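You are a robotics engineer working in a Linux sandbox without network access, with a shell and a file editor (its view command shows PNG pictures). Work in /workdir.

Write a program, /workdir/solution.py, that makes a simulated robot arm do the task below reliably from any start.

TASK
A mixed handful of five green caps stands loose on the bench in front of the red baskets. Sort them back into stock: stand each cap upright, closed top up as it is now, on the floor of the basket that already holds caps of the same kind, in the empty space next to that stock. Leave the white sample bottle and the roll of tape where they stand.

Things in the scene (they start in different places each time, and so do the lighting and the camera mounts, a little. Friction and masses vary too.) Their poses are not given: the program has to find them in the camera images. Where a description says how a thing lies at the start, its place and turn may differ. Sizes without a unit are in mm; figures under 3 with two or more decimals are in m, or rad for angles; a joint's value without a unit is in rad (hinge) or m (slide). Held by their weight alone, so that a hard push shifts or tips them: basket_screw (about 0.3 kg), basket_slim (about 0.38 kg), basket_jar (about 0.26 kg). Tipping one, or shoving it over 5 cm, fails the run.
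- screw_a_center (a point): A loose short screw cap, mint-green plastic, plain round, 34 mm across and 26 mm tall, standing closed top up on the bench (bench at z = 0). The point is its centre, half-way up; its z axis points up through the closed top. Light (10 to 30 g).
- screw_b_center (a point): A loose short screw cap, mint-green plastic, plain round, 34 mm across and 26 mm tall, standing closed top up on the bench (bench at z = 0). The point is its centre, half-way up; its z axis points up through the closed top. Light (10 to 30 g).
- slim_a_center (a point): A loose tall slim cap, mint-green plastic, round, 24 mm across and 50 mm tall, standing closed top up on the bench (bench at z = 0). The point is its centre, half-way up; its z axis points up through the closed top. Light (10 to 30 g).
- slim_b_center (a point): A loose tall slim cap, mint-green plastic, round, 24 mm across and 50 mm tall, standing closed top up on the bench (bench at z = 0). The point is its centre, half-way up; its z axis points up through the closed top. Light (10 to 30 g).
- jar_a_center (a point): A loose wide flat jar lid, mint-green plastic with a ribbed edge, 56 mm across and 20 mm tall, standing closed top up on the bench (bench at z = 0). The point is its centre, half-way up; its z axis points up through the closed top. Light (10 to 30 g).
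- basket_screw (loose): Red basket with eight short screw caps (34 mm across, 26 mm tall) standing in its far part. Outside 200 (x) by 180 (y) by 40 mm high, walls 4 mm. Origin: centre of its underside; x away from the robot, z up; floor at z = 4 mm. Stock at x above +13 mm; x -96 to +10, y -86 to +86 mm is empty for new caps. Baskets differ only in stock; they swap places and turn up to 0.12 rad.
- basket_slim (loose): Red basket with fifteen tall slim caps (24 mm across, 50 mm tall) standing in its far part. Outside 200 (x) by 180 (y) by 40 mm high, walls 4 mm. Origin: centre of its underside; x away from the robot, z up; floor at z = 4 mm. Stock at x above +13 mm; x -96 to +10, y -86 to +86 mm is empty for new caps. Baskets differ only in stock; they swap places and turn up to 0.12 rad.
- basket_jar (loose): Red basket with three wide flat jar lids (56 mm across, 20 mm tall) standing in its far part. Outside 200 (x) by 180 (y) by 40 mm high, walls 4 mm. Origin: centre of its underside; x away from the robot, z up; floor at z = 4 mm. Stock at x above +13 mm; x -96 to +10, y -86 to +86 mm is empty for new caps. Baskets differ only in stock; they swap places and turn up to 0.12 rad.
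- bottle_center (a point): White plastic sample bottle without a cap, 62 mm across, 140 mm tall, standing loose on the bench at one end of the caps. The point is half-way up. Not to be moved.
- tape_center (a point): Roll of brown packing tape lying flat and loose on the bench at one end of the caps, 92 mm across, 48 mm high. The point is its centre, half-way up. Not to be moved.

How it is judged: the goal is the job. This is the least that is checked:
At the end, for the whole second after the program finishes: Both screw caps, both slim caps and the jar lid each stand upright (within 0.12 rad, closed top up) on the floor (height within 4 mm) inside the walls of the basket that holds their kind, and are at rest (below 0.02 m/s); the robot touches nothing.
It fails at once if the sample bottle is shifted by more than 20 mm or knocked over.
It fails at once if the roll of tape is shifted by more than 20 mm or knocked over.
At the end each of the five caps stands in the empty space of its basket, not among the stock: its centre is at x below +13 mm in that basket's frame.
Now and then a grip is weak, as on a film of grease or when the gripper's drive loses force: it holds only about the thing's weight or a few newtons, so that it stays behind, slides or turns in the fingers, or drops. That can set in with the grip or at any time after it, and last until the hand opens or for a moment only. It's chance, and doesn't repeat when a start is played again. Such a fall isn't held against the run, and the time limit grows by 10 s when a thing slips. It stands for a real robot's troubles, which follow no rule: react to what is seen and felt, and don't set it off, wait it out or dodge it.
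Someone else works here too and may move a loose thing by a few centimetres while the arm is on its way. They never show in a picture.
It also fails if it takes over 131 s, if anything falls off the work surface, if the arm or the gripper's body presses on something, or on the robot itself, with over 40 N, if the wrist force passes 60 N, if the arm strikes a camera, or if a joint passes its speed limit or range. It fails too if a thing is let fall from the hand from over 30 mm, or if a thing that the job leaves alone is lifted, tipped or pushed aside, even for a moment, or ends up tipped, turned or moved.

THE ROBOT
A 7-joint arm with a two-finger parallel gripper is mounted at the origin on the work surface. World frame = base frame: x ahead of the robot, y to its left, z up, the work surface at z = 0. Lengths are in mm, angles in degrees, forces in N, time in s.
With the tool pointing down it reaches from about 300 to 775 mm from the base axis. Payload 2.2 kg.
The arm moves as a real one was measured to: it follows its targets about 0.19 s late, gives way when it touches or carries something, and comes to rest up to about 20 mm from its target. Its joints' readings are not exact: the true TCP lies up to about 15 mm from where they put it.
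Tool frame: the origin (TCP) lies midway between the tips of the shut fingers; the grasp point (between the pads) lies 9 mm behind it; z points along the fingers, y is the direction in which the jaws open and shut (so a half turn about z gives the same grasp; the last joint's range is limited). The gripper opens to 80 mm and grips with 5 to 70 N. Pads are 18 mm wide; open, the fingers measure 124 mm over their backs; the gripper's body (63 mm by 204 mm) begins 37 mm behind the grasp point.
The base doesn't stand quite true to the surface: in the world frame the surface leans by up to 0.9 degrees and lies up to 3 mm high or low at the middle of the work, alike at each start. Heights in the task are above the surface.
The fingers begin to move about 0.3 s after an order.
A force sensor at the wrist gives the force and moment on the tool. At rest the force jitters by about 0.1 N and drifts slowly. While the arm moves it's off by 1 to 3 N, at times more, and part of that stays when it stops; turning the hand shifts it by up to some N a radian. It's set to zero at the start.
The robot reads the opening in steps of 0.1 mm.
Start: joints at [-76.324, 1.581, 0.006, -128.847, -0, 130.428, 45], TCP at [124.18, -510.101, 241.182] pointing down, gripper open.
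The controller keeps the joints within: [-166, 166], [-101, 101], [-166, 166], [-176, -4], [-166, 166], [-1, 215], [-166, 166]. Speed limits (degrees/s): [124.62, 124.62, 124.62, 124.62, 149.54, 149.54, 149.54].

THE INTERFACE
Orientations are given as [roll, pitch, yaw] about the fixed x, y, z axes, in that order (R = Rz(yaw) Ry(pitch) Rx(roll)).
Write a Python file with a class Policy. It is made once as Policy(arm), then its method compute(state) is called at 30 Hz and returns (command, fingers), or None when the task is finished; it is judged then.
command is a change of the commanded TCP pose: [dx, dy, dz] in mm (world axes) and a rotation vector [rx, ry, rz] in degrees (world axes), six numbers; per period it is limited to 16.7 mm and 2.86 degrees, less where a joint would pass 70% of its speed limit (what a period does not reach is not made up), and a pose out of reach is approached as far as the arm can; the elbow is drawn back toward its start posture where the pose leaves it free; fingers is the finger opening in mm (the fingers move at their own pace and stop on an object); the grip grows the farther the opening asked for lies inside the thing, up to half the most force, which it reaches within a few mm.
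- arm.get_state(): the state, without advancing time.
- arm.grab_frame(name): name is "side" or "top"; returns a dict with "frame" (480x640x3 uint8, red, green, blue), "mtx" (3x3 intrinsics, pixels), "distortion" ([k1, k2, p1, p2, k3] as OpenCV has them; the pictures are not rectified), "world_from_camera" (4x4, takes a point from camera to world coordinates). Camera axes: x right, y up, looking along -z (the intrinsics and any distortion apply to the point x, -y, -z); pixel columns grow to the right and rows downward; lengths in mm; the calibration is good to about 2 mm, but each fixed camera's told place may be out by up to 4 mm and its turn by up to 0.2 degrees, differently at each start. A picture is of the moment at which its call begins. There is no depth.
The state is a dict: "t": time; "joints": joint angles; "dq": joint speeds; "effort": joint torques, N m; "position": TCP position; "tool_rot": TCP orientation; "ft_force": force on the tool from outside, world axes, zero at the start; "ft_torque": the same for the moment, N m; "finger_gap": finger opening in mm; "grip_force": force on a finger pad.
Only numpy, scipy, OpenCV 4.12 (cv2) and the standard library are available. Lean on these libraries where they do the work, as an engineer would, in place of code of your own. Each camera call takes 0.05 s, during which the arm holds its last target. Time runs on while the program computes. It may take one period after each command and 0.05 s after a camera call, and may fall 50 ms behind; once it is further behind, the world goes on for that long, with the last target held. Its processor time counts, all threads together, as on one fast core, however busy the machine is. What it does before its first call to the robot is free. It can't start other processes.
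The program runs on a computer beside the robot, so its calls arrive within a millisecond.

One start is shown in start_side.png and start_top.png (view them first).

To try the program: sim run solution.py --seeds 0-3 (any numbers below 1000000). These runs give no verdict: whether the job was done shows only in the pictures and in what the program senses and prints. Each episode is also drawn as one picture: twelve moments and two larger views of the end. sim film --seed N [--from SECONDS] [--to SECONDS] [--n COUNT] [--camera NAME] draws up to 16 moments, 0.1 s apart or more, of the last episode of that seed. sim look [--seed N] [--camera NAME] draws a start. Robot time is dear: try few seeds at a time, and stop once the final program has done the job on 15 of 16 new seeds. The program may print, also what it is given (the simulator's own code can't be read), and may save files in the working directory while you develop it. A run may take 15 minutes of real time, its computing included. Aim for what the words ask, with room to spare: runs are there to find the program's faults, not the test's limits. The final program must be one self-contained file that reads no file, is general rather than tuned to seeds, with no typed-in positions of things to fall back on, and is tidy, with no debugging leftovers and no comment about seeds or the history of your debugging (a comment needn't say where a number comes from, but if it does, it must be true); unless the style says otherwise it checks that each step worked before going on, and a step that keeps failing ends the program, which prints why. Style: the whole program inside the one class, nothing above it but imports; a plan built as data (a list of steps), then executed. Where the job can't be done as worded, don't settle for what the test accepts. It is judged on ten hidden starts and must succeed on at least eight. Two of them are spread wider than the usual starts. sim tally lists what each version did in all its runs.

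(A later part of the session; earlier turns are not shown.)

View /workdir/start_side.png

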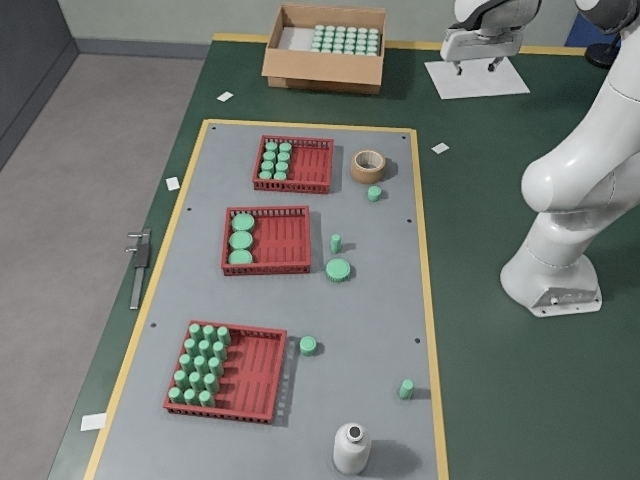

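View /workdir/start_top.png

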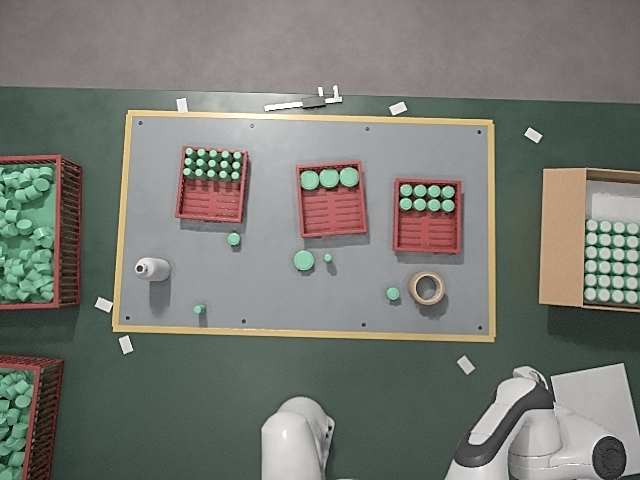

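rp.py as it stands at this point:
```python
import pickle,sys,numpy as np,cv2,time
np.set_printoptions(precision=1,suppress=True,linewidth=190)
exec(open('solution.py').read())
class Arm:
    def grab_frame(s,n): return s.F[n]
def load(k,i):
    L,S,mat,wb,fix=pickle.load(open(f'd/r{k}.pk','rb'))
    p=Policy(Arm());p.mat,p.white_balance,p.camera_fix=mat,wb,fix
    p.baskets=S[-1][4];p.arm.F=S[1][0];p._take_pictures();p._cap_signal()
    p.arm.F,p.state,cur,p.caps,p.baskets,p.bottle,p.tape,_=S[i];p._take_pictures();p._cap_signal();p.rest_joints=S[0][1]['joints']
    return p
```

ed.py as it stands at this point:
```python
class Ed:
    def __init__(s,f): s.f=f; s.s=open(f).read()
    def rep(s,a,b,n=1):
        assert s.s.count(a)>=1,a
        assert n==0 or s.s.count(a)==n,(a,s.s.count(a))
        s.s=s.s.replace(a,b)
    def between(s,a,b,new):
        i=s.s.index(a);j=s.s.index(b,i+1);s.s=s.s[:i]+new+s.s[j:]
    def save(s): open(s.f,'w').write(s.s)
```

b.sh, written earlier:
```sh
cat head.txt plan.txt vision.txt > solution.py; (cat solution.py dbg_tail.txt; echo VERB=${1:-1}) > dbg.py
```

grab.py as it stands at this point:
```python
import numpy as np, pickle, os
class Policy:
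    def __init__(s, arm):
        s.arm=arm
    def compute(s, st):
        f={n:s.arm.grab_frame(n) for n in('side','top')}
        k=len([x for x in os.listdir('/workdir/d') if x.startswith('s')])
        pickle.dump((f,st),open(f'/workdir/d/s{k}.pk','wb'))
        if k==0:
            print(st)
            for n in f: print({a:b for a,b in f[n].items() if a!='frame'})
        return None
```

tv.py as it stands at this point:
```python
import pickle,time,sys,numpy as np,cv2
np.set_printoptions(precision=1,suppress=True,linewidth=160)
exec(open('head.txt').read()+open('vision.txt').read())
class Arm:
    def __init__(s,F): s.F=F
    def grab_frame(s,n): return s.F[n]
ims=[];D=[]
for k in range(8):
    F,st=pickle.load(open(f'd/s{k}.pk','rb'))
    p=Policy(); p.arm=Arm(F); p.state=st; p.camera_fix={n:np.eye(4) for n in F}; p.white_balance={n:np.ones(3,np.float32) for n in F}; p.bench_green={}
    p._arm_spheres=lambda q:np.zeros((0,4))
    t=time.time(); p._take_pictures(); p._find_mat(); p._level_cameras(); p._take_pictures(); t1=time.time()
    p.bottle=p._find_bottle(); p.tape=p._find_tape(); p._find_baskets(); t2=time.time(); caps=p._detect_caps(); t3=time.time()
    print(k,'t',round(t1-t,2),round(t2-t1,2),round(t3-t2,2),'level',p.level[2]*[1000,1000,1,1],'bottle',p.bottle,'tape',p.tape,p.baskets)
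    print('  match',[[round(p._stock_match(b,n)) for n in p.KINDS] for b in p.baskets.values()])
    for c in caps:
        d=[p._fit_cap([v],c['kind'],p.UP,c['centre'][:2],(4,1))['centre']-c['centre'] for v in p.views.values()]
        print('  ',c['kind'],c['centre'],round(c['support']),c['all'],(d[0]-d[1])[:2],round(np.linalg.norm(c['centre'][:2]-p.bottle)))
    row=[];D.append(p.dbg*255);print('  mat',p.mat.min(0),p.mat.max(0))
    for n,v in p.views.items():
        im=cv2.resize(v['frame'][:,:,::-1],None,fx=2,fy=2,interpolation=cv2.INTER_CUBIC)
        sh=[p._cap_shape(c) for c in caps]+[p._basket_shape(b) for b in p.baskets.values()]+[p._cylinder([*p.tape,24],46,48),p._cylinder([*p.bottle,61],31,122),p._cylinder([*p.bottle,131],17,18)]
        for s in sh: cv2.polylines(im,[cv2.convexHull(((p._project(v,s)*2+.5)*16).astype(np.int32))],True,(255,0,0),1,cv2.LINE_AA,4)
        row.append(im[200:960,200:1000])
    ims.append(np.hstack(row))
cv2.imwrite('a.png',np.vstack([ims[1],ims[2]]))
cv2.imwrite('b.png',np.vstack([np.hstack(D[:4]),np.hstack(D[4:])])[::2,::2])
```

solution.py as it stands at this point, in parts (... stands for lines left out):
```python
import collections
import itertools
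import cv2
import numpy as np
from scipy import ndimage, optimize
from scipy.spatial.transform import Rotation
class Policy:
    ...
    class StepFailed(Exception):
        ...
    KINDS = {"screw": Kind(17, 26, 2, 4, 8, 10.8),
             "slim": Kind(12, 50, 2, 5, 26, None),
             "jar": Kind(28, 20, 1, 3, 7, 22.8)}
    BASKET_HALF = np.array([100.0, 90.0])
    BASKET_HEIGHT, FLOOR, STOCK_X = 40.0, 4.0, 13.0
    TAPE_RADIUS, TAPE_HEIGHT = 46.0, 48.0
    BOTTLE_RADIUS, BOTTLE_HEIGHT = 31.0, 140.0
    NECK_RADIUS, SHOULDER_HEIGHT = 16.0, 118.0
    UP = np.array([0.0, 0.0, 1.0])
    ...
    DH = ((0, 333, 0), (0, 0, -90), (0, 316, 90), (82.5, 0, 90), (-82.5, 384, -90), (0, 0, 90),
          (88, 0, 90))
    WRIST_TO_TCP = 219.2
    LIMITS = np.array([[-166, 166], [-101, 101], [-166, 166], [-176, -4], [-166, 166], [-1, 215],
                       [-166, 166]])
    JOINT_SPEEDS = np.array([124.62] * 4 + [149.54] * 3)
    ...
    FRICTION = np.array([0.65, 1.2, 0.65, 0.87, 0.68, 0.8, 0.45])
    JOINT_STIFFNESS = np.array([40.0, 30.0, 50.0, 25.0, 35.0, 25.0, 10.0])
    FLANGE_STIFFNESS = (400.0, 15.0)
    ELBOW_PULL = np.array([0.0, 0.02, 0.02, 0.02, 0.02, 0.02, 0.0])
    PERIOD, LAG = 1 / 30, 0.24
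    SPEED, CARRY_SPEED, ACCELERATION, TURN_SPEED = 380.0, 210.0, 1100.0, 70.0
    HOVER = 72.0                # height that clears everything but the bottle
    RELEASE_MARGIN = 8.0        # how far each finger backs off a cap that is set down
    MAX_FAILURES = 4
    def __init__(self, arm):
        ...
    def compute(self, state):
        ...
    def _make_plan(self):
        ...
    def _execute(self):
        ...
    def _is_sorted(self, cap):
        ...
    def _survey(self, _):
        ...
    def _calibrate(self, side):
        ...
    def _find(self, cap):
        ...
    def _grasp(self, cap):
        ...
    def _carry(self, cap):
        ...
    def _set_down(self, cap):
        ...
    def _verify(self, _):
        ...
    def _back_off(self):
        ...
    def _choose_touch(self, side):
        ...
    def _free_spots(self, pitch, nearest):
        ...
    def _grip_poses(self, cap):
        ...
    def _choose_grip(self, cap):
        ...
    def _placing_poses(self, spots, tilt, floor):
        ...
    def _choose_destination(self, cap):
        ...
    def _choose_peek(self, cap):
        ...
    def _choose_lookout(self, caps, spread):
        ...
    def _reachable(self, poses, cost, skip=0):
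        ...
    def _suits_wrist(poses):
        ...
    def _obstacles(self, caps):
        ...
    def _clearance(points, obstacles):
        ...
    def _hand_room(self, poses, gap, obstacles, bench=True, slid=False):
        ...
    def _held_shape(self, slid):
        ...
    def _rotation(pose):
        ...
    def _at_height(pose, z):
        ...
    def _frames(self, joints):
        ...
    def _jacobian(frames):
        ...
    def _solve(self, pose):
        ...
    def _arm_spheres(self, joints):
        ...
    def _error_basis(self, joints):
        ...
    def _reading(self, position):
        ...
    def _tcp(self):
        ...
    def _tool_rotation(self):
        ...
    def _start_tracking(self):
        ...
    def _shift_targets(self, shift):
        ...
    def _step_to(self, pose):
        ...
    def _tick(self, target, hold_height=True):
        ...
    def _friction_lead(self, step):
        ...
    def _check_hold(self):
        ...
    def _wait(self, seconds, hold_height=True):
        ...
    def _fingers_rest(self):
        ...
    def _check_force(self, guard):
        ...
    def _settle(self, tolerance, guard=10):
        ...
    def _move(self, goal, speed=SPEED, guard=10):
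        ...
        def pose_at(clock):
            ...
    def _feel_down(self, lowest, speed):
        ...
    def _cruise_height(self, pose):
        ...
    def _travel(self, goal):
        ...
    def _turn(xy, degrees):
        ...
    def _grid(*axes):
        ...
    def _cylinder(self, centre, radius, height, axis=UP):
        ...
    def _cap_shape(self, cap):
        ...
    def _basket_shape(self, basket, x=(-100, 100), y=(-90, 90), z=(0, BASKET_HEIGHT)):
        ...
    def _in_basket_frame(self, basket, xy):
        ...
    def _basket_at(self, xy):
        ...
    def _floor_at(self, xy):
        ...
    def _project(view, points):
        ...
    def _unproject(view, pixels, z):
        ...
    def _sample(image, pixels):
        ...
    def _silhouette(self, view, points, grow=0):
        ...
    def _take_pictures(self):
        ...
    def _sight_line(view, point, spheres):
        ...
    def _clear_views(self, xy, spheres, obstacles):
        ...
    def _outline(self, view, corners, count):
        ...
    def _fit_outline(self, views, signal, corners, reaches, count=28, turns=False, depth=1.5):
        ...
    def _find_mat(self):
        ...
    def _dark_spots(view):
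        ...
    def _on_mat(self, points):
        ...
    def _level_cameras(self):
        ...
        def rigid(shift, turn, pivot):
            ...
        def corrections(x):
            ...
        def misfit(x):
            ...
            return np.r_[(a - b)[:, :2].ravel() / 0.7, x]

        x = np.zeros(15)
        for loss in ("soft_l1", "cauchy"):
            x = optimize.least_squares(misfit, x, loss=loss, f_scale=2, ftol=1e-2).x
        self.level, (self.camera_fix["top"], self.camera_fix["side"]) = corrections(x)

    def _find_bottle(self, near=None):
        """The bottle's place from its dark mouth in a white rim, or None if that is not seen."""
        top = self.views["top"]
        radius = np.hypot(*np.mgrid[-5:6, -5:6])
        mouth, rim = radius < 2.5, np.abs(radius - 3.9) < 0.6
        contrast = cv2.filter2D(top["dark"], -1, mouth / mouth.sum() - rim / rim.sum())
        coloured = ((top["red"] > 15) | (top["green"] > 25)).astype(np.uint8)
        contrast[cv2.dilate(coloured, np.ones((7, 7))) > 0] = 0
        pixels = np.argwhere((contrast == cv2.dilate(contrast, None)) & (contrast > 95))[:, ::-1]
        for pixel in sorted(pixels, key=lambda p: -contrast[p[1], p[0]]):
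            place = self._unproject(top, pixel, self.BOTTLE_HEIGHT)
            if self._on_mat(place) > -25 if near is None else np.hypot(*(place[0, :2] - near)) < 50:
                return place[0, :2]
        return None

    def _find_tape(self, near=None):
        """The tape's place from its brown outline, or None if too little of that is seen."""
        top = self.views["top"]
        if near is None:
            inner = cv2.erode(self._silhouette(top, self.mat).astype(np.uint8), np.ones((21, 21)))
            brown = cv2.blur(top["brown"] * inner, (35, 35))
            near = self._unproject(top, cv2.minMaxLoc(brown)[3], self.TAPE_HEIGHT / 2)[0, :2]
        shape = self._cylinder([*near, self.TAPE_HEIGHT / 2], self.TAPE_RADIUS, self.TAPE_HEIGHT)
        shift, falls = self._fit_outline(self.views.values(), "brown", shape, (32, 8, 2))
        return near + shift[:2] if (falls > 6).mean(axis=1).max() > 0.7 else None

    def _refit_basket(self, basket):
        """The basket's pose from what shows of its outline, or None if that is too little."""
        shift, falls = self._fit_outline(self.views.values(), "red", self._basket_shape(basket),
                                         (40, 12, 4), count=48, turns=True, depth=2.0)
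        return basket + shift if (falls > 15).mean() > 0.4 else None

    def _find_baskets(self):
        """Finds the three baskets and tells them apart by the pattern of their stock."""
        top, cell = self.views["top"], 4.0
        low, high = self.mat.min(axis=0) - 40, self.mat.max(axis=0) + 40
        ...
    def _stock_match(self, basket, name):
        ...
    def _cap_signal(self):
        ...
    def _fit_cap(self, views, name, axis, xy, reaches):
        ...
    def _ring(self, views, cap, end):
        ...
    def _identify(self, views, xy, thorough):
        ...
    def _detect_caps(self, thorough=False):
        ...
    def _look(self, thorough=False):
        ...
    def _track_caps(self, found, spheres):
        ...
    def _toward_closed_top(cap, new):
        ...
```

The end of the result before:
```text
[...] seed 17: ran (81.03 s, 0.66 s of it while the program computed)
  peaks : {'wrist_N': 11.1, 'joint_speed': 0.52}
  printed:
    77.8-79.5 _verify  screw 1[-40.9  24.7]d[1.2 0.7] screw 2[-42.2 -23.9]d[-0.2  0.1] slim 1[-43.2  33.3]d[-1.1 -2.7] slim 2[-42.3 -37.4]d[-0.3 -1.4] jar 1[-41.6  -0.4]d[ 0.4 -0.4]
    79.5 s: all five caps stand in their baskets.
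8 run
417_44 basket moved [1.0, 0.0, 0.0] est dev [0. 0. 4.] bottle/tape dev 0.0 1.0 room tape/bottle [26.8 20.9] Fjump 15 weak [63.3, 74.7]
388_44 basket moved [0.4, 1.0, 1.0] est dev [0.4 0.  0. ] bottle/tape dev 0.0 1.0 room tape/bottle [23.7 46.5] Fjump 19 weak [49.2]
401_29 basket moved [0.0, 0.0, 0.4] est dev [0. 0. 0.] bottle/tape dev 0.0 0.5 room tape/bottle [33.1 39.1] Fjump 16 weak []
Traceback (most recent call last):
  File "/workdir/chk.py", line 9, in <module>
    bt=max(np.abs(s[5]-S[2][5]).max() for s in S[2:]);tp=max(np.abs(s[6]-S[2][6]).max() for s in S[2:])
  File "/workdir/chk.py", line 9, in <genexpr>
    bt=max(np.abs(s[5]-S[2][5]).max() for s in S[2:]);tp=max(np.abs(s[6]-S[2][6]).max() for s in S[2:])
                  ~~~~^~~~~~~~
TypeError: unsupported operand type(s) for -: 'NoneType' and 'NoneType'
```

```bash
cd /workdir; grep "  log \|^seed.*ran" out.txt; python3 - <<'E'
from rp import *
ks=[l.split()[1] for l in open('out.txt') if l.startswith('    log')]
S=pickle.load(open(f'd/r{ks[3]}.pk','rb'))[1];print(S[-1][5:7])
a=np.hstack([S[1][0][n]['frame'] for n in('top','side')])
S=pickle.load(open(f'd/r{ks[6]}.pk','rb'))[1];print(len(S))
v=S[2][0]['side'];c=Policy._project(v,S[2][7]).astype(int);print(c,S[2][7],S[2][1])
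b=np.hstack([v['frame'],cv2.resize(v['frame'][c[1]-30:c[1]+30,c[0]-40:c[0]+40],None,fx=8,fy=8,interpolation=cv2.INTER_CUBIC)])
cv2.imwrite('a.png',np.vstack([a,b])[:,:,::-1])
E
```

View /workdir/a.png

```text
seed 10: ran (85.33 s, 1.59 s of it while the program computed)
    log 417_44
seed 11: ran (82.27 s, 0.8 s of it while the program computed)
    log 388_44
seed 12: ran (81.13 s, 1.07 s of it while the program computed)
    log 401_29
seed 13: ran (2.53 s, 0.16 s of it while the program computed)
    log 414_39
seed 14: ran (85.69 s, 0.96 s of it while the program computed)
    log 412_38
seed 15: ran (82.64 s, 1.07 s of it while the program computed)
    log 386_31
seed 16: ran (24.61 s, 0.17 s of it while the program computed)
    log 393_58
seed 17: ran (81.03 s, 0.66 s of it while the program computed)
    log 419_25
(None, array([ 415.6, -387.4]))
6
[338 240] [438.2 -73.8  18.6] {'t': 6.975, 'joints': array([ -18.2,   21.9,    7.1, -145.7,   -2.1,  167.2,  -51.1]), 'dq': array([ 0.2,  0. , -0.8, -0. ,  1.3, -0. , -1.7]), 'effort': array([  0.8, -32.3,   1. ,  11.3,   0.8,   1.7,  -0.5]), 'position': array([438.4, -73.9,  19.5]), 'tool_rot': array([180. ,  -2.2,  86.6]), 'ft_force': array([1. , 8.6, 0.5]), 'ft_torque': array([ 0.3, -0. ,  0.2]), 'grip_force': 0.0, 'finger_gap': 0.416}
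```

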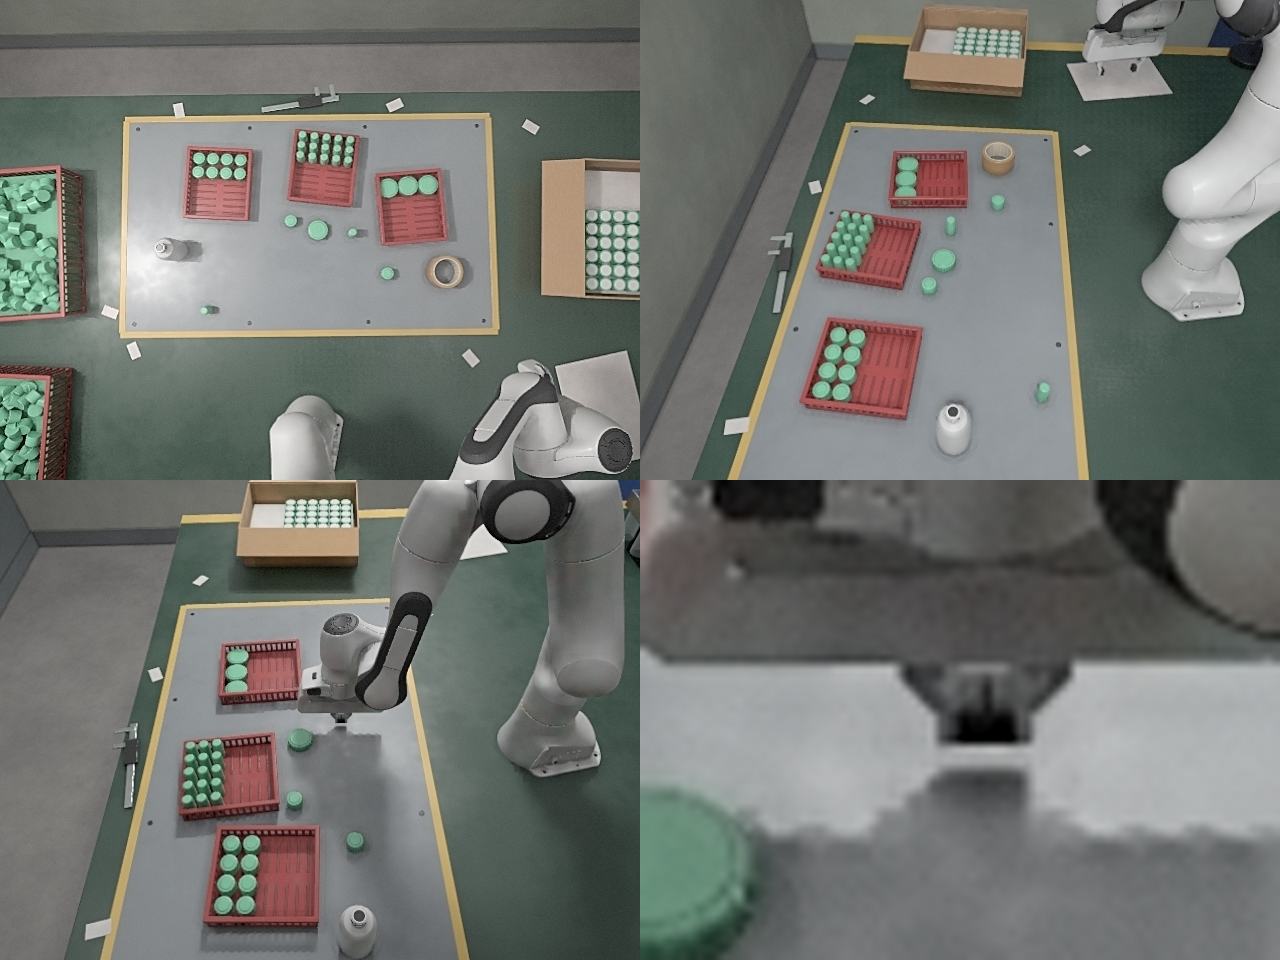

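```bash
cd /workdir; cat > grab.py <<'E'
import numpy as np, pickle
class Policy:
    def __init__(s, arm):
        s.arm=arm
    def compute(s, st):
        f={n:s.arm.grab_frame(n) for n in('side','top')}
        k=int(f['top']['world_from_camera'][0,3]*1000)
        pickle.dump((f,st),open(f'/workdir/d/s{k}.pk','wb'));print(k)
        return None
E
sim run grab.py --seeds 100-147 | grep -v "peaks\|printed" | awk '{printf "%s ", $1=="seed"?$2:$1}'; python3 - <<'E'
import pickle,glob
for f in glob.glob('d/r[0-9]*.pk'):
    S=pickle.load(open(f,'rb'))[1]
    if int(f[3:6]) in (417,388,401,414,412,386,393,419): pickle.dump((S[0][0],S[0][1]),open('d/sr'+f[3:],'wb'))
from ed import Ed
e=Ed('vision.txt')
e.between("    def _find_bottle","    def _find_tape",'''    def _find_bottle(self, near=None):
        """The bottle's place from its dark mouth and its outline, or None if they do not show."""
        cell = 2.0
        low, high = ((self.mat.min(axis=0) - 40, self.mat.max(axis=0) + 40) if near is None
                     else (near - 70, near + 70))
        xs, ys = np.arange(low[0], high[0], cell), np.arange(low[1], high[1], cell)
        points = self._grid(xs, ys, [self.BOTTLE_HEIGHT]).reshape(len(xs), len(ys), 3)
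        radius = cell * np.hypot(*np.mgrid[-7:8, -7:8])
        mouth, rim = radius < 6.5, np.abs(radius - 10.5) < 1.3
        kernel, contrast = mouth / mouth.sum() - rim / rim.sum(), 0
        for view in self.views.values():
            pixels = self._project(view, points)
            coloured = self._sample(np.maximum(view["red"], view["green"] - 10), pixels) > 15
            grey = cv2.dilate(coloured.astype(np.uint8), np.ones((7, 7))) == 0
            contrast += grey * np.maximum(
                cv2.filter2D(self._sample(view["dark"], pixels), -1, kernel), 0)
        peaks = (contrast == cv2.dilate(contrast, np.ones((9, 9)))) & (contrast > 30)
        best, best_score = None, 120
        self.dbg = []
        for place, score in zip(points[peaks][:, :2], contrast[peaks]):
            if self._on_mat(place[None]) < -10:
                continue
            body = self._cylinder([*place, 55], self.BOTTLE_RADIUS, 110)
            falls = self._fit_outline([self.views["top"]], "dark", body, [0])[1]
            self.dbg.append((round(score+4 * np.median(np.minimum(np.abs(falls), 30))),round(score)))
            score += 4 * np.median(np.minimum(np.abs(falls), 30))
            if score > best_score:
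                best, best_score = place, score
        return best

''')
e.save()
E
sh b.sh 0; cat > tv.py <<'E'
import glob
from rp import *
def one(f):
    F,st=pickle.load(open(f,'rb'));a=Arm();a.F=F;p=Policy(a);p.state=st;p._start_tracking();t=time.time()
    try:
        for _ in p._survey(None): pass
    except Policy.StepFailed as e: return f'{f} FAIL {e} {sorted(getattr(p,"dbg",[]))[::-1][:3]}',None
    t=time.time()-t
    found=p._detect_caps(True);mg=[]
    for c in found:
        V=p._clear_views(c['centre'],p._arm_spheres(st['joints']),p._obstacles([]))
        sc=sorted(p._fit_cap(V,n,p.UP,c['centre'][:2],(8,2))['score'] for n in p.KINDS);mg.append(sc[-1]/sc[-2])
    rings=[p._ring([p.views['top']],c,1) for c in found if c['kind']!='slim']
    M=np.array([[p._stock_match(b,n) for n in p.KINDS] for b in [p.baskets[n] for n in p.KINDS]]);sm=min(M[i,i]/np.delete(M[i],i).max() for i in range(3))
    rooms=[];tl=[]
    for c in p.caps:
        g=p._choose_grip(c);rooms.append(round(g['room']));tl.append(int(g['pose'][4]))
    im=p.views['top']['frame'].copy()
    for s in [p._cap_shape(c) for c in p.caps]+[p._basket_shape(b) for b in p.baskets.values()]+[p._cylinder([*p.tape,24],46,48),p._cylinder([*p.bottle,61],31,122)]:
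        cv2.polylines(im,[cv2.convexHull((p._project(p.views['top'],s)*16).astype(np.int32))],True,(0,0,255),1,cv2.LINE_AA,4)
    return f"{f[2:-3]:9} {t:.1f}s n={len(found)} up={sum(c['axis'][2]>.9 for c in found)} sup {min(c['support'] for c in found):.0f} kind {min(mg):.2f} ring {min(rings):.1f} stock {sm:.1f} bottle {sorted(getattr(p,'dbg',[]))[::-1][:2]} room {rooms} {tl if any(tl) else ''} lvl {p.level[2,:2]*1000}",im[90:360,100:530,::-1]
if __name__=='__main__':
    from multiprocessing import Pool
    R=Pool(4).map(one,sorted(glob.glob('d/s*.pk')))
    for r in R: print(r[0])
    I=[r[1] for r in R if r[1] is not None];I+=[I[0]*0]*(-len(I)%32)
    for k in range(len(I)//32): cv2.imwrite(f'm{k}.png',np.vstack([np.hstack(I[i:i+4]) for i in range(32*k,32*k+32,4)]))
E
echo; OMP_NUM_THREADS=1 python3 tv.py
```

```text
100: 407638 101: 396544 102: 389856 103: 401791 104: 414683 105: 385581 106: 388495 107: 384771 108: 407303 109: 395791 110: 396323 111: 418872 112: 386350 113: 391117 114: 419036 115: 383688 116: 419157 117: 406134 118: 395971 119: 417134 120: 403501 121: 394768 122: 385675 123: 397500 124: 421314 125: 392375 126: 396454 127: 401936 128: 418891 129: 418428 130: 392162 131: 384994 132: 390910 133: 397550 134: 403729 135: 382586 136: 421350 137: 387523 138: 395304 139: 416790 140: 413496 141: 407208 142: 421743 143: 420144 144: 419135 145: 385548 146: 385251 147: 404331 48 
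s0        0.8s n=5 up=5 sup 28 kind 1.26 ring 7.6 stock 1.7 bottle [(366, 260), (187, 97)] room [28, 28, 64, 72, 22]  lvl [6.7 4.6]
s1        1.0s n=5 up=5 sup 27 kind 1.28 ring 8.7 stock 1.8 bottle [(377, 257), (218, 98)] room [28, 28, 34, 40, 26]  lvl [ 3.7 -2.1]
s2        0.8s n=5 up=5 sup 24 kind 1.31 ring 8.0 stock 1.9 bottle [(356, 269), (230, 110)] room [23, 37, 64, 17, 26] [0, 0, 0, 10, 0] lvl [ 7.3 -4.2]
s3        0.9s n=5 up=5 sup 29 kind 1.21 ring 7.6 stock 1.8 bottle [(389, 271), (199, 112)] room [25, 15, 34, 33, 26]  lvl [ 7.2 -4.6]
s382586   1.1s n=5 up=5 sup 28 kind 1.23 ring 6.1 stock 1.8 bottle [(323, 254), (189, 88)] room [28, 28, 43, 42, 19]  lvl [ 3.3 -2.4]
s383688   1.4s n=5 up=5 sup 19 kind 1.29 ring 7.0 stock 1.8 bottle [(368, 255), (175, 55)] room [28, 22, 33, 30, 24] [0, -10, 0, 0, 0] lvl [ 4.6 -4.1]
s384771   1.3s n=5 up=5 sup 20 kind 1.20 ring 5.8 stock 1.9 bottle [(396, 276), (186, 66)] room [28, 28, 40, 49, 26]  lvl [ 7.  -0.8]
s384994   1.2s n=5 up=5 sup 18 kind 1.27 ring 4.4 stock 1.8 bottle [(269, 191), (184, 64)] room [28, 52, 56, 32, 26]  lvl [ 5.4 -1.5]
s385251   1.1s n=5 up=5 sup 24 kind 1.25 ring 6.0 stock 1.8 bottle [(364, 244), (174, 54)] room [26, 28, 55, 35, 26]  lvl [ 8.6 -3.2]
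s385548   1.0s n=5 up=5 sup 29 kind 1.20 ring 9.2 stock 1.9 bottle [(364, 250), (155, 35)] room [56, 28, 28, 53, 23]  lvl [ 3.2 -1.8]
s385581   1.1s n=5 up=5 sup 22 kind 1.28 ring 9.0 stock 1.8 bottle [(344, 258), (151, 31)] room [21, 16, 30, 33, 38]  lvl [ 8.1 -4.8]
s385675   0.7s n=5 up=5 sup 23 kind 1.26 ring 6.6 stock 1.8 bottle [(389, 296), (171, 59)] room [28, 16, 64, 25, 38]  lvl [ 2.8 -1.4]
s386350   0.8s n=5 up=5 sup 25 kind 1.32 ring 6.6 stock 1.8 bottle [(368, 278), (190, 97)] room [20, 29, 35, 24, 26]  lvl [ 3.7 -4.7]
s387523   0.7s n=5 up=5 sup 25 kind 1.28 ring 7.8 stock 1.9 bottle [(350, 243), (189, 69)] room [28, 26, 70, 32, 26]  lvl [ 7.7 -1.5]
d/s388495.pk FAIL the bottle or the tape was not found [(394, 274), (180, 60), (179, 87)]
s389856   1.2s n=5 up=5 sup 24 kind 1.22 ring 7.5 stock 1.8 bottle [(250, 182), (155, 66)] room [25, 28, 64, 69, 24]  lvl [ 4.1 -1.9]
s390910   0.8s n=5 up=5 sup 24 kind 1.28 ring 9.3 stock 1.8 bottle [(276, 197), (169, 53)] room [33, 17, 48, 53, 54]  lvl [ 7.2 -1. ]
s391117   0.7s n=5 up=5 sup 16 kind 1.09 ring 5.7 stock 1.9 bottle [(349, 253), (121, 68)] room [52, 37, 31, 58, 26]  lvl [ 7.7 -2.6]
s392162   0.9s n=5 up=5 sup 29 kind 1.25 ring 9.3 stock 1.7 bottle [(296, 209), (137, 56)] room [28, 40, 31, 33, 31]  lvl [ 6.3 -2.3]
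s392375   1.0s n=5 up=5 sup 27 kind 1.30 ring 10.5 stock 1.8 bottle [(305, 209), (154, 34)] room [15, 28, 44, 33, 31]  lvl [4.4 0.6]
s394768   0.9s n=5 up=5 sup 25 kind 1.32 ring 7.7 stock 1.8 bottle [(327, 207), (193, 74)] room [47, 28, 64, 57, 26]  lvl [ 6.6 -1.6]
s395304   0.7s n=5 up=5 sup 27 kind 1.26 ring 7.2 stock 1.7 bottle [(329, 256), (196, 81)] room [61, 26, 35, 28, 26]  lvl [ 3.4 -1.1]
s395791   1.2s n=5 up=5 sup 21 kind 1.29 ring 9.8 stock 1.8 bottle [(309, 223), (188, 68)] room [25, 29, 41, 48, 26]  lvl [ 9.  -2.7]
s395971   1.3s n=5 up=5 sup 28 kind 1.33 ring 8.4 stock 1.8 bottle [(332, 258), (210, 90)] room [24, 25, 64, 48, 26]  lvl [ 3.  -3.6]
s396323   1.0s n=5 up=5 sup 27 kind 1.24 ring 9.9 stock 1.8 bottle [(373, 253), (169, 70)] room [17, 15, 28, 31, 17] [0, -10, 0, 0, 0] lvl [3.6 1.4]
s396454   1.1s n=5 up=5 sup 24 kind 1.24 ring 8.2 stock 1.9 bottle [(369, 253), (182, 62)] room [28, 24, 28, 29, 24]  lvl [ 5.8 -0.7]
s396544   1.1s n=5 up=5 sup 25 kind 1.29 ring 10.3 stock 1.9 bottle [(376, 256), (189, 94)] room [31, 31, 32, 34, 47]  lvl [ 3.7 -4.1]
s397500   1.3s n=5 up=5 sup 28 kind 1.29 ring 5.9 stock 1.7 bottle [(372, 252), (214, 95)] room [28, 23, 32, 34, 31]  lvl [ 5.7 -4.6]
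s397550   1.1s n=5 up=5 sup 26 kind 1.29 ring 6.0 stock 1.8 bottle [(364, 244), (169, 59)] room [43, 20, 59, 37, 26]  lvl [ 4.5 -2.6]
s4        1.2s n=5 up=5 sup 26 kind 1.35 ring 7.9 stock 1.8 bottle [(366, 246), (176, 83)] room [28, 28, 49, 16, 32] [0, 0, 0, 10, 0] lvl [ 5.  -2.6]
s401791   0.8s n=5 up=5 sup 15 kind 1.04 ring 3.9 stock 2.0 bottle [(399, 279), (221, 101)] room [19, 79, 34, 36, 26]  lvl [ 7.3 -4.5]
s401936   0.9s n=5 up=5 sup 20 kind 1.27 ring 8.1 stock 1.8 bottle [(388, 268), (177, 57)] room [74, 19, 46, 24, 26]  lvl [ 3.5 -2.8]
s403501   0.8s n=5 up=5 sup 19 kind 1.22 ring 7.6 stock 1.9 bottle [(334, 245), (215, 97)] room [28, 25, 34, 56, 25] [0, -10, 0, 0, 0] lvl [7.2 2.7]
s403729   1.2s n=5 up=5 sup 26 kind 1.32 ring 5.7 stock 1.9 bottle [(290, 200), (187, 67)] room [18, 28, 21, 32, 26]  lvl [ 5.7 -2.4]
s404331   1.2s n=5 up=5 sup 25 kind 1.29 ring 8.0 stock 1.7 bottle [(298, 180), (178, 83)] room [27, 25, 35, 36, 62]  lvl [ 5.3 -4.3]
s406134   1.4s n=5 up=5 sup 24 kind 1.25 ring 8.6 stock 1.8 bottle [(349, 229), (218, 98)] room [18, 35, 64, 29, 15]  lvl [ 5.4 -3.9]
s407208   1.2s n=5 up=5 sup 27 kind 1.33 ring 7.8 stock 1.9 bottle [(337, 245), (174, 102)] room [26, 28, 40, 36, 40]  lvl [ 6.6 -0. ]
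s407303   1.0s n=5 up=5 sup 26 kind 1.26 ring 8.7 stock 1.9 bottle [(368, 256), (189, 69)] room [25, 54, 31, 40, 12]  lvl [ 3.8 -6. ]
s407638   0.8s n=5 up=5 sup 25 kind 1.28 ring 6.9 stock 1.9 bottle [(295, 218), (170, 74)] room [30, 23, 29, 30, 26]  lvl [ 7.6 -0.6]
s413496   1.0s n=5 up=5 sup 28 kind 1.35 ring 8.1 stock 1.7 bottle [(378, 258), (146, 75)] room [29, 22, 16, 34, 26]  lvl [ 6.3 -2.2]
s414683   1.4s n=5 up=5 sup 30 kind 1.25 ring 6.6 stock 2.0 bottle [(380, 260), (150, 30)] room [28, 37, 33, 33, 26]  lvl [ 9.1 -1.3]
s416790   1.2s n=5 up=5 sup 21 kind 1.25 ring 7.8 stock 1.9 bottle [(368, 248), (181, 61)] room [28, 52, 33, 45, 26]  lvl [3.8 1.6]
s417134   0.8s n=5 up=5 sup 15 kind 1.16 ring 4.5 stock 1.9 bottle [(313, 194), (189, 69)] room [59, 35, 35, 26, 26]  lvl [ 5.  -4.6]
s418428   1.2s n=5 up=5 sup 23 kind 1.22 ring 6.2 stock 1.8 bottle [(348, 228), (193, 108)] room [33, 20, 24, 64, 26]  lvl [2.4 0.3]
d/s418872.pk FAIL the bottle or the tape was not found [(254, 171), (153, 33), (152, 32)]
s418891   1.0s n=5 up=5 sup 15 kind 1.18 ring 6.2 stock 1.9 bottle [(369, 268), (184, 64)] room [35, 41, 40, 36, 26]  lvl [ 4.5 -0.7]
s419036   0.9s n=5 up=5 sup 26 kind 1.26 ring 9.4 stock 1.8 bottle [(383, 263), (207, 87)] room [28, 28, 40, 32, 55]  lvl [9.1 0.5]
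s419135   1.1s n=5 up=5 sup 20 kind 1.26 ring 5.9 stock 1.9 bottle [(376, 256), (175, 55)] room [15, 25, 32, 31, 18]  lvl [ 6.5 -3.2]
s419157   1.1s n=5 up=5 sup 23 kind 1.27 ring 8.7 stock 1.9 bottle [(344, 266), (183, 63)] room [28, 25, 64, 36, 26]  lvl [ 2.6 -4.7]
s420144   1.1s n=5 up=5 sup 28 kind 1.26 ring 8.5 stock 1.7 bottle [(364, 244), (169, 49)] room [16, 67, 38, 38, 26]  lvl [ 8.1 -2.2]
s421314   1.2s n=5 up=5 sup 24 kind 1.26 ring 8.1 stock 1.9 bottle [(367, 247), (201, 81)] room [26, 28, 35, 29, 26]  lvl [ 8.4 -1.7]
s421350   1.0s n=5 up=5 sup 21 kind 1.23 ring 7.0 stock 1.8 bottle [(379, 292), (192, 72)] room [28, 28, 33, 26, 26]  lvl [ 7.1 -3.6]
d/s421743.pk FAIL the bottle or the tape was not found [(172, 85), (144, 79), (124, 77)]
s5        0.9s n=5 up=5 sup 16 kind 1.14 ring 8.0 stock 2.0 bottle [(342, 234), (196, 76)] room [28, 28, 22, 27, 26]  lvl [ 7.3 -4.8]
s6        1.4s n=5 up=5 sup 15 kind 1.13 ring 5.5 stock 1.9 bottle [(347, 267), (177, 57)] room [27, 25, 36, 31, 26]  lvl [ 3.2 -1.1]
s7        0.9s n=5 up=5 sup 26 kind 1.32 ring 9.7 stock 1.8 bottle [(375, 255), (205, 85)] room [28, 23, 43, 26, 26]  lvl [8.  0.3]
sr386_31  1.1s n=5 up=5 sup 26 kind 1.31 ring 7.0 stock 1.6 bottle [(349, 229), (180, 60)] room [28, 27, 64, 27, 39]  lvl [ 8.3 -1.5]
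sr388_44  1.1s n=5 up=5 sup 22 kind 1.17 ring 6.0 stock 1.9 bottle [(330, 264), (161, 53)] room [28, 28, 53, 36, 26]  lvl [ 9.4 -2.4]
sr393_58  1.4s n=5 up=5 sup 23 kind 1.25 ring 6.5 stock 1.8 bottle [(380, 260), (203, 83)] room [28, 23, 43, 24, 26]  lvl [ 6.5 -3.1]
sr401_29  1.6s n=5 up=5 sup 27 kind 1.24 ring 7.7 stock 1.9 bottle [(267, 166), (216, 96)] room [26, 28, 28, 41, 25]  lvl [ 6.2 -2.7]
sr412_38  1.5s n=5 up=5 sup 23 kind 1.31 ring 5.9 stock 1.8 bottle [(374, 254), (180, 89)] room [34, 56, 40, 33, 19]  lvl [ 5.3 -2.7]
sr414_39  1.2s n=5 up=5 sup 26 kind 1.29 ring 8.0 stock 1.8 bottle [(265, 172), (200, 80)] room [17, 28, 32, 51, 26]  lvl [ 9.2 -0. ]
sr417_44  1.0s n=5 up=5 sup 24 kind 1.27 ring 8.7 stock 1.8 bottle [(313, 215), (209, 89)] room [16, 21, 37, 36, 26]  lvl [ 7.9 -5.5]
sr419_25  0.8s n=5 up=5 sup 27 kind 1.35 ring 6.6 stock 1.8 bottle [(312, 245), (157, 37)] room [19, 28, 28, 29, 26]  lvl [ 4.  -3.4]
```

```bash
cd /workdir; sed -i 's/,round(score)))/,round(score),place.round().tolist()))/' vision.txt; sh b.sh 0; cat > t4.py <<'E'
from rp import *
I=[]
for f in('388495','418872','421743','401791','391117','r401_29'):
    F,st=pickle.load(open(f'd/s{f}.pk','rb'));a=Arm();a.F=F;p=Policy(a);p.state=st;p._start_tracking()
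    try:
        for _ in p._survey(None): pass
    except Policy.StepFailed as e: pass
    print(f,sorted(p.dbg)[::-1][:4],p.tape)
    for c in p.caps:
        print('    ',c['name'],c['centre'],[[round(p._fit_cap([v],n,p.UP,c['centre'][:2],(8,2))['score']) for n in p.KINDS] for v in p.views.values()])
    t=p.views['top'];I.append(np.hstack([t['frame'][80:380,:,::-1],cv2.applyColorMap(np.clip(t['brown']*4,0,255).astype(np.uint8),cv2.COLORMAP_TURBO)[80:380],p.views['side']['frame'][130:430,:,::-1]]))
cv2.imwrite('a.png',np.vstack(I))
E
python3 t4.py
```

View /workdir/a.png

```text
388495 [(394, 274, [399.0, -387.0]), (180, 60, [665.0, -199.0]), (179, 87, [503.0, 477.0]), (166, 72, [689.0, -201.0])] None
418872 [(254, 171, [279.0, 346.0]), (153, 33, [635.0, -306.0]), (152, 32, [679.0, -376.0]), (151, 38, [683.0, -272.0])] None
421743 [(172, 85, [625.0, -350.0]), (144, 79, [621.0, -316.0]), (124, 77, [617.0, -280.0]), (88, 77, [837.0, 354.0])] None
401791 [(399, 279, [363.0, 427.0]), (221, 101, [705.0, -75.0]), (206, 86, [681.0, -75.0]), (182, 87, [611.0, 317.0])] [ 499.3 -367.3]
     screw 1 [539.3 154.   13. ] [[26, 30, 8], [22, 20, 7]]
     screw 2 [ 361.6 -209.5   13. ] [[23, 26, 7], [17, 13, 6]]
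     slim 1 [ 419.4 -321.3   25. ] [[11, 19, 5], [13, 19, 5]]
     slim 2 [485.7 112.8  25. ] [[9, 19, 4], [15, 17, 4]]
     jar 1 [362.3 318.4  10. ] [[19, 16, 29], [15, 14, 25]]
391117 [(349, 253, [390.0, -406.0]), (121, 68, [708.0, 18.0]), (112, 61, [706.0, -18.0]), (111, 73, [708.0, -54.0])] [433.9 413. ]
     screw 1 [434.5  21.3  13. ] [[21, 24, 6], [22, 17, 7]]
     screw 2 [410.2 142.8  13. ] [[20, 25, 6], [23, 19, 7]]
     slim 1 [ 311.8 -352.1   25. ] [[9, 15, 4], [13, 21, 6]]
     slim 2 [489.1 -94.8  25. ] [[7, 14, 3], [15, 20, 5]]
     jar 1 [474.6 228.9  10. ] [[17, 15, 26], [16, 15, 28]]
r401_29 [(267, 166, [400.0, -399.0]), (216, 96, [734.0, -109.0]), (213, 93, [740.0, -47.0]), (209, 89, [736.0, -77.0])] [429.3 393. ]
     screw 1 [447.8 284.7  13. ] [[32, 29, 10], [24, 20, 7]]
     screw 2 [539.7 237.4  13. ] [[32, 29, 10], [24, 20, 7]]
     slim 1 [554.  -90.9  25. ] [[18, 30, 6], [13, 18, 7]]
     slim 2 [ 467.9 -144.9   25. ] [[16, 29, 5], [13, 17, 6]]
     jar 1 [547.9   6.3  10. ] [[18, 16, 35], [13, 12, 21]]
```

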